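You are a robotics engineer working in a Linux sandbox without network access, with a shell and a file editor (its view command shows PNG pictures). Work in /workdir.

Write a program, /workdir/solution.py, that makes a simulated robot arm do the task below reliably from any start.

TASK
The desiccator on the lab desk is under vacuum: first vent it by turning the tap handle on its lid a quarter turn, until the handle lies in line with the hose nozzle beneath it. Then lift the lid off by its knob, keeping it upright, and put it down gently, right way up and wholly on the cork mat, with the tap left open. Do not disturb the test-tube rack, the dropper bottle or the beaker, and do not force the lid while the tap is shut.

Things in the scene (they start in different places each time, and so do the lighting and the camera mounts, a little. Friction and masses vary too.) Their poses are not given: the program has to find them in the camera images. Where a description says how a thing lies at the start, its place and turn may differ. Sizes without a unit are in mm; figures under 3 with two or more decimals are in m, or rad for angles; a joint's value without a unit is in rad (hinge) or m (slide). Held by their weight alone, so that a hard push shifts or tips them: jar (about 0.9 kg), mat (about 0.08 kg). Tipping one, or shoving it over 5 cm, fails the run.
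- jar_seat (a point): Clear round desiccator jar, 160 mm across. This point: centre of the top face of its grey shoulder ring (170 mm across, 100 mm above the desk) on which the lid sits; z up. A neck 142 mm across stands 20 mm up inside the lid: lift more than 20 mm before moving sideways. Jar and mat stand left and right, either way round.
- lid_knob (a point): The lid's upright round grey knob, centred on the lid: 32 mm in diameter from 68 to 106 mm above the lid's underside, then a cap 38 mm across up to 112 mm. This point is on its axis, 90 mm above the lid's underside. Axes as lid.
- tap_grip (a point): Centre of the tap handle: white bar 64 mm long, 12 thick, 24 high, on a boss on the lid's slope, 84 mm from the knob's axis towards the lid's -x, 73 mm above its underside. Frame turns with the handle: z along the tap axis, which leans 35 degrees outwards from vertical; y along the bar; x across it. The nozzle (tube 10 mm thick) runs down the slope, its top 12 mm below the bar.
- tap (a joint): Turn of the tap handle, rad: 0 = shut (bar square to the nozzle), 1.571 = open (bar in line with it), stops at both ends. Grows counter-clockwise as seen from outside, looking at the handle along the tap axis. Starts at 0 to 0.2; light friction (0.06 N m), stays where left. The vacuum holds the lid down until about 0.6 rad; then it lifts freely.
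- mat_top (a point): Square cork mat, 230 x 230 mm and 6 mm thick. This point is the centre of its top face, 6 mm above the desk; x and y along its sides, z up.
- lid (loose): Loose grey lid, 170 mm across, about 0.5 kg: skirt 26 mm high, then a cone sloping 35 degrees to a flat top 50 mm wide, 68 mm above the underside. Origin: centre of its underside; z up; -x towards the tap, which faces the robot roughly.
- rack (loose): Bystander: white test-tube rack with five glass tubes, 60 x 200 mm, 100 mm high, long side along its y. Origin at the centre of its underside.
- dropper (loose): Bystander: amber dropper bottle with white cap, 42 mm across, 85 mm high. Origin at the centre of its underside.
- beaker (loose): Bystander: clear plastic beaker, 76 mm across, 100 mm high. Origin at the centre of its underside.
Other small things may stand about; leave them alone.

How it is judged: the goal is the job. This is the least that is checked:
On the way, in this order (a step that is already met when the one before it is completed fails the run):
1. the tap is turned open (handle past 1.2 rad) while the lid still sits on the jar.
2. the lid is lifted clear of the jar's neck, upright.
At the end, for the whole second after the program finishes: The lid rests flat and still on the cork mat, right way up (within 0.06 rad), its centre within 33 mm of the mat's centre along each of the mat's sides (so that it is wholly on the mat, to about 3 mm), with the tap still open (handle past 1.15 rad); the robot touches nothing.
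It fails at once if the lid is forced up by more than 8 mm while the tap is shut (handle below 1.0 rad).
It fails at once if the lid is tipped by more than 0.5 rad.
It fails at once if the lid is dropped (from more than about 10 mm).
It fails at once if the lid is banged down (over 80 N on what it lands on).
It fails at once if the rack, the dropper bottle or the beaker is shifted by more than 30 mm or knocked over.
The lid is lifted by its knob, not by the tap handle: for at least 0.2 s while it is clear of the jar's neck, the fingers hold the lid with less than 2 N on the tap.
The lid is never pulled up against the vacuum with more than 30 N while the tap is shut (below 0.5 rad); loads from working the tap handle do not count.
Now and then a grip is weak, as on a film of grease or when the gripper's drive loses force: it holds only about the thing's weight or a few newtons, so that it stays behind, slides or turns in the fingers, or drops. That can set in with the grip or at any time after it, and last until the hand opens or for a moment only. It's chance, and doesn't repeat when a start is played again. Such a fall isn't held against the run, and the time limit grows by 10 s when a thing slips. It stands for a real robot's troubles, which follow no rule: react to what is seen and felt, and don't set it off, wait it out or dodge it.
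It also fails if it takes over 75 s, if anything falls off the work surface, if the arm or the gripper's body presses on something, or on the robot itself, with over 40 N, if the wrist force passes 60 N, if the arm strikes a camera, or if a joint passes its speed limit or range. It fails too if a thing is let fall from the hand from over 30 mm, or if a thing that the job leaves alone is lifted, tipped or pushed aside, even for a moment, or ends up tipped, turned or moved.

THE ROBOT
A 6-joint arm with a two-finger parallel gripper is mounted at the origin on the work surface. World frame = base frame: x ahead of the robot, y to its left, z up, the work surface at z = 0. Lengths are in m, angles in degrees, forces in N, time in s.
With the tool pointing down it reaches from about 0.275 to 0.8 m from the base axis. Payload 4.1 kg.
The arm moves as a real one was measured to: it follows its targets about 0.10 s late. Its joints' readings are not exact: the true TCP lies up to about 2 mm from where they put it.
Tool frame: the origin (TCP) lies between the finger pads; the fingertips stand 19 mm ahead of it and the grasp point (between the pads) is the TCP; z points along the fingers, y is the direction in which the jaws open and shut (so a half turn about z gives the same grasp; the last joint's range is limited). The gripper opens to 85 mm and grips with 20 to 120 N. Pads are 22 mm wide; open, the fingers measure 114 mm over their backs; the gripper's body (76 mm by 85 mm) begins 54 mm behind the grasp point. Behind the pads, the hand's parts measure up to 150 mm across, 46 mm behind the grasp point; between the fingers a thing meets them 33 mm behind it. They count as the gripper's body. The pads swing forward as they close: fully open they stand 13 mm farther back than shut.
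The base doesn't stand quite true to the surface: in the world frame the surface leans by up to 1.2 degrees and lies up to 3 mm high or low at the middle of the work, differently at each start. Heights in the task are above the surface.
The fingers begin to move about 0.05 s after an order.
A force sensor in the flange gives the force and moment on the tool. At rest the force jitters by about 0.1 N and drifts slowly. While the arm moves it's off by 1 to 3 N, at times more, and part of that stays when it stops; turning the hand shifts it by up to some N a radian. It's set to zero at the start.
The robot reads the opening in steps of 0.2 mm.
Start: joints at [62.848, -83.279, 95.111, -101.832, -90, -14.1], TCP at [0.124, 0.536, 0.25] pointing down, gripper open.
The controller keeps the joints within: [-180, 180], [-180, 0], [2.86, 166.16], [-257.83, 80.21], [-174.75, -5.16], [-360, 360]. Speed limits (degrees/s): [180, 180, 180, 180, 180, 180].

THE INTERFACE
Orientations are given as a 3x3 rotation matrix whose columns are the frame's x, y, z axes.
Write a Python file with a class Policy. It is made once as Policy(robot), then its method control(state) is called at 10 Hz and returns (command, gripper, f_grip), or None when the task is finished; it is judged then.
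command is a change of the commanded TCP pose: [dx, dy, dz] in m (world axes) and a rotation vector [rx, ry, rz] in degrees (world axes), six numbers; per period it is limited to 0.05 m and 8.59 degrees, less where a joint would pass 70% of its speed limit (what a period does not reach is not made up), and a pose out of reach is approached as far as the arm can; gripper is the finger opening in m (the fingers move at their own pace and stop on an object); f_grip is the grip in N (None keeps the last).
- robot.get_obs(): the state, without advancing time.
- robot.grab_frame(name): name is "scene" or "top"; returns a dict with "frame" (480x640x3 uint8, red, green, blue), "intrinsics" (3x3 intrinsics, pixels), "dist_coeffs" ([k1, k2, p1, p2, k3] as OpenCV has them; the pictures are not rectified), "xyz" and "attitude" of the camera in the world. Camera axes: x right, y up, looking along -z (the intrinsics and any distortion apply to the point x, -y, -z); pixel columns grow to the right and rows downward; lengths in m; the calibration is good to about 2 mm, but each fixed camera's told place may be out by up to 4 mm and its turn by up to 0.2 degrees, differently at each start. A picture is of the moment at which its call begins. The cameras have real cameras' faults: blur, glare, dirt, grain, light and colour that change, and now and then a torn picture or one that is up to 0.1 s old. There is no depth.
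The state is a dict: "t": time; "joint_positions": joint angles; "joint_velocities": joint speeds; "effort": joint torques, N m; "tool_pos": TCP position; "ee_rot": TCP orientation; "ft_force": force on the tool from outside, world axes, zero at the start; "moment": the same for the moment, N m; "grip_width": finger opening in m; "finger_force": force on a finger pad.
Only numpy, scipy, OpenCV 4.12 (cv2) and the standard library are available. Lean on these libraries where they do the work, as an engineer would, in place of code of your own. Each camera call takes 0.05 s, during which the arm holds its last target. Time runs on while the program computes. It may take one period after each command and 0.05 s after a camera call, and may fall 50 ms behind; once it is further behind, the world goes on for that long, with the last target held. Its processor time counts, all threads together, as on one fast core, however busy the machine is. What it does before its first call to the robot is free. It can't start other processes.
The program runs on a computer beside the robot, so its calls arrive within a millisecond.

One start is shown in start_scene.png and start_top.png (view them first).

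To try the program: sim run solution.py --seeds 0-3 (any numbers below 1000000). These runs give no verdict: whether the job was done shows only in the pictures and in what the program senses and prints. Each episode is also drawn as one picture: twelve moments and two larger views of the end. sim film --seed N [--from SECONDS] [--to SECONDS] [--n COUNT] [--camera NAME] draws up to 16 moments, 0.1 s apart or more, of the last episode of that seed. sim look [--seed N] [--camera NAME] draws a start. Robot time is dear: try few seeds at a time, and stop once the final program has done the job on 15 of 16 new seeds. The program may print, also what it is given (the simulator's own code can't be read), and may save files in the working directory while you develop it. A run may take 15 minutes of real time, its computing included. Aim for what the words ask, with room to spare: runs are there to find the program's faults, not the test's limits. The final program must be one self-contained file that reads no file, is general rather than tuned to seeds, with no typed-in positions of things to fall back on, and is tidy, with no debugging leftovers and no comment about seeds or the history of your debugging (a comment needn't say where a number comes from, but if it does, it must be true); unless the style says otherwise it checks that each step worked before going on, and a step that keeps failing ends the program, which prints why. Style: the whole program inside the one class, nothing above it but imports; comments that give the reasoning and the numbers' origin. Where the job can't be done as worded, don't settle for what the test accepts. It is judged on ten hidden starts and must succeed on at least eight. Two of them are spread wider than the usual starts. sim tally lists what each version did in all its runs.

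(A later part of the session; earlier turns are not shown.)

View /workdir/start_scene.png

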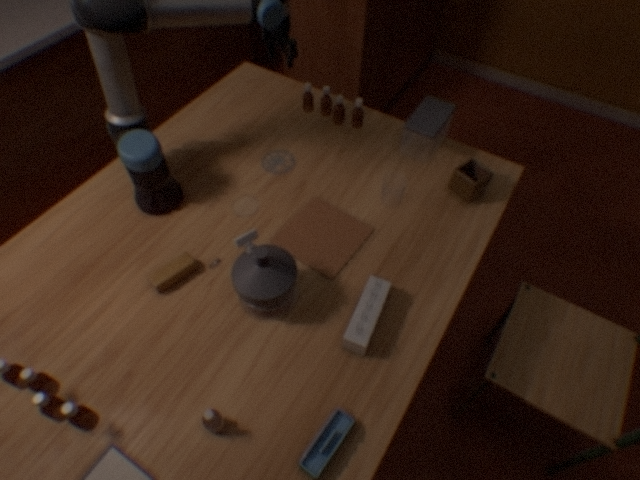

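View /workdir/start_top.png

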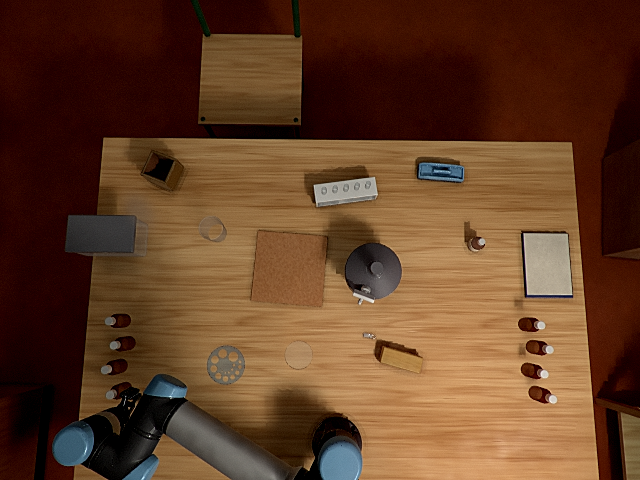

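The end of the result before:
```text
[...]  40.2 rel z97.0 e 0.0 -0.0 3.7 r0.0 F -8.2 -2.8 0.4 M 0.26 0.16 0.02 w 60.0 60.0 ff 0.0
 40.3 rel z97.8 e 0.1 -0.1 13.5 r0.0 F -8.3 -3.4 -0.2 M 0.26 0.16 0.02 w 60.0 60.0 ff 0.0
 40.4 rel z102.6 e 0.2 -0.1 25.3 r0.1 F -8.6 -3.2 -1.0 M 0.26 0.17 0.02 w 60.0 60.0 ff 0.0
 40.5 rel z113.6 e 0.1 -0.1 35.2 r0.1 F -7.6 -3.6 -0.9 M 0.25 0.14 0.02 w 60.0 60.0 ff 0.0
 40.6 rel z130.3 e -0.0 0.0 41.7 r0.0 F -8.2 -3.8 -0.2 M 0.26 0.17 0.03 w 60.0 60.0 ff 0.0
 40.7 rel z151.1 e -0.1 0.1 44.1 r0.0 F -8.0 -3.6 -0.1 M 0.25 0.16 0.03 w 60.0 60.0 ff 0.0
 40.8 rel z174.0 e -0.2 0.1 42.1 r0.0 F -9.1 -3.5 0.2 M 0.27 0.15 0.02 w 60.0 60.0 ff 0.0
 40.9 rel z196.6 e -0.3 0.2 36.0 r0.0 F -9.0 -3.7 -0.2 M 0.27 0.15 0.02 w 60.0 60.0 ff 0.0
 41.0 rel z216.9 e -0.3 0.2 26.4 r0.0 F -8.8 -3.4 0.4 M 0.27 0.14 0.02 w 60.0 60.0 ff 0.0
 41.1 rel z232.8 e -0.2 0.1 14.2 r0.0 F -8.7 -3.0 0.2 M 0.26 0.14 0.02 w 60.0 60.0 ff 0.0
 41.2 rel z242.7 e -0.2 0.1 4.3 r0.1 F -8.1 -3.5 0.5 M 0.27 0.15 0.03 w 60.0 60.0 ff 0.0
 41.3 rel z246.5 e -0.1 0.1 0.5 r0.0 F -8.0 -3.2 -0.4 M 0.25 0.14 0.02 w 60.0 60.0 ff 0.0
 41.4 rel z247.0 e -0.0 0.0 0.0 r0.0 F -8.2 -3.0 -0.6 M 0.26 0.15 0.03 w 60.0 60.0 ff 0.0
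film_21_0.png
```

View /workdir/pics/film_21_0.png

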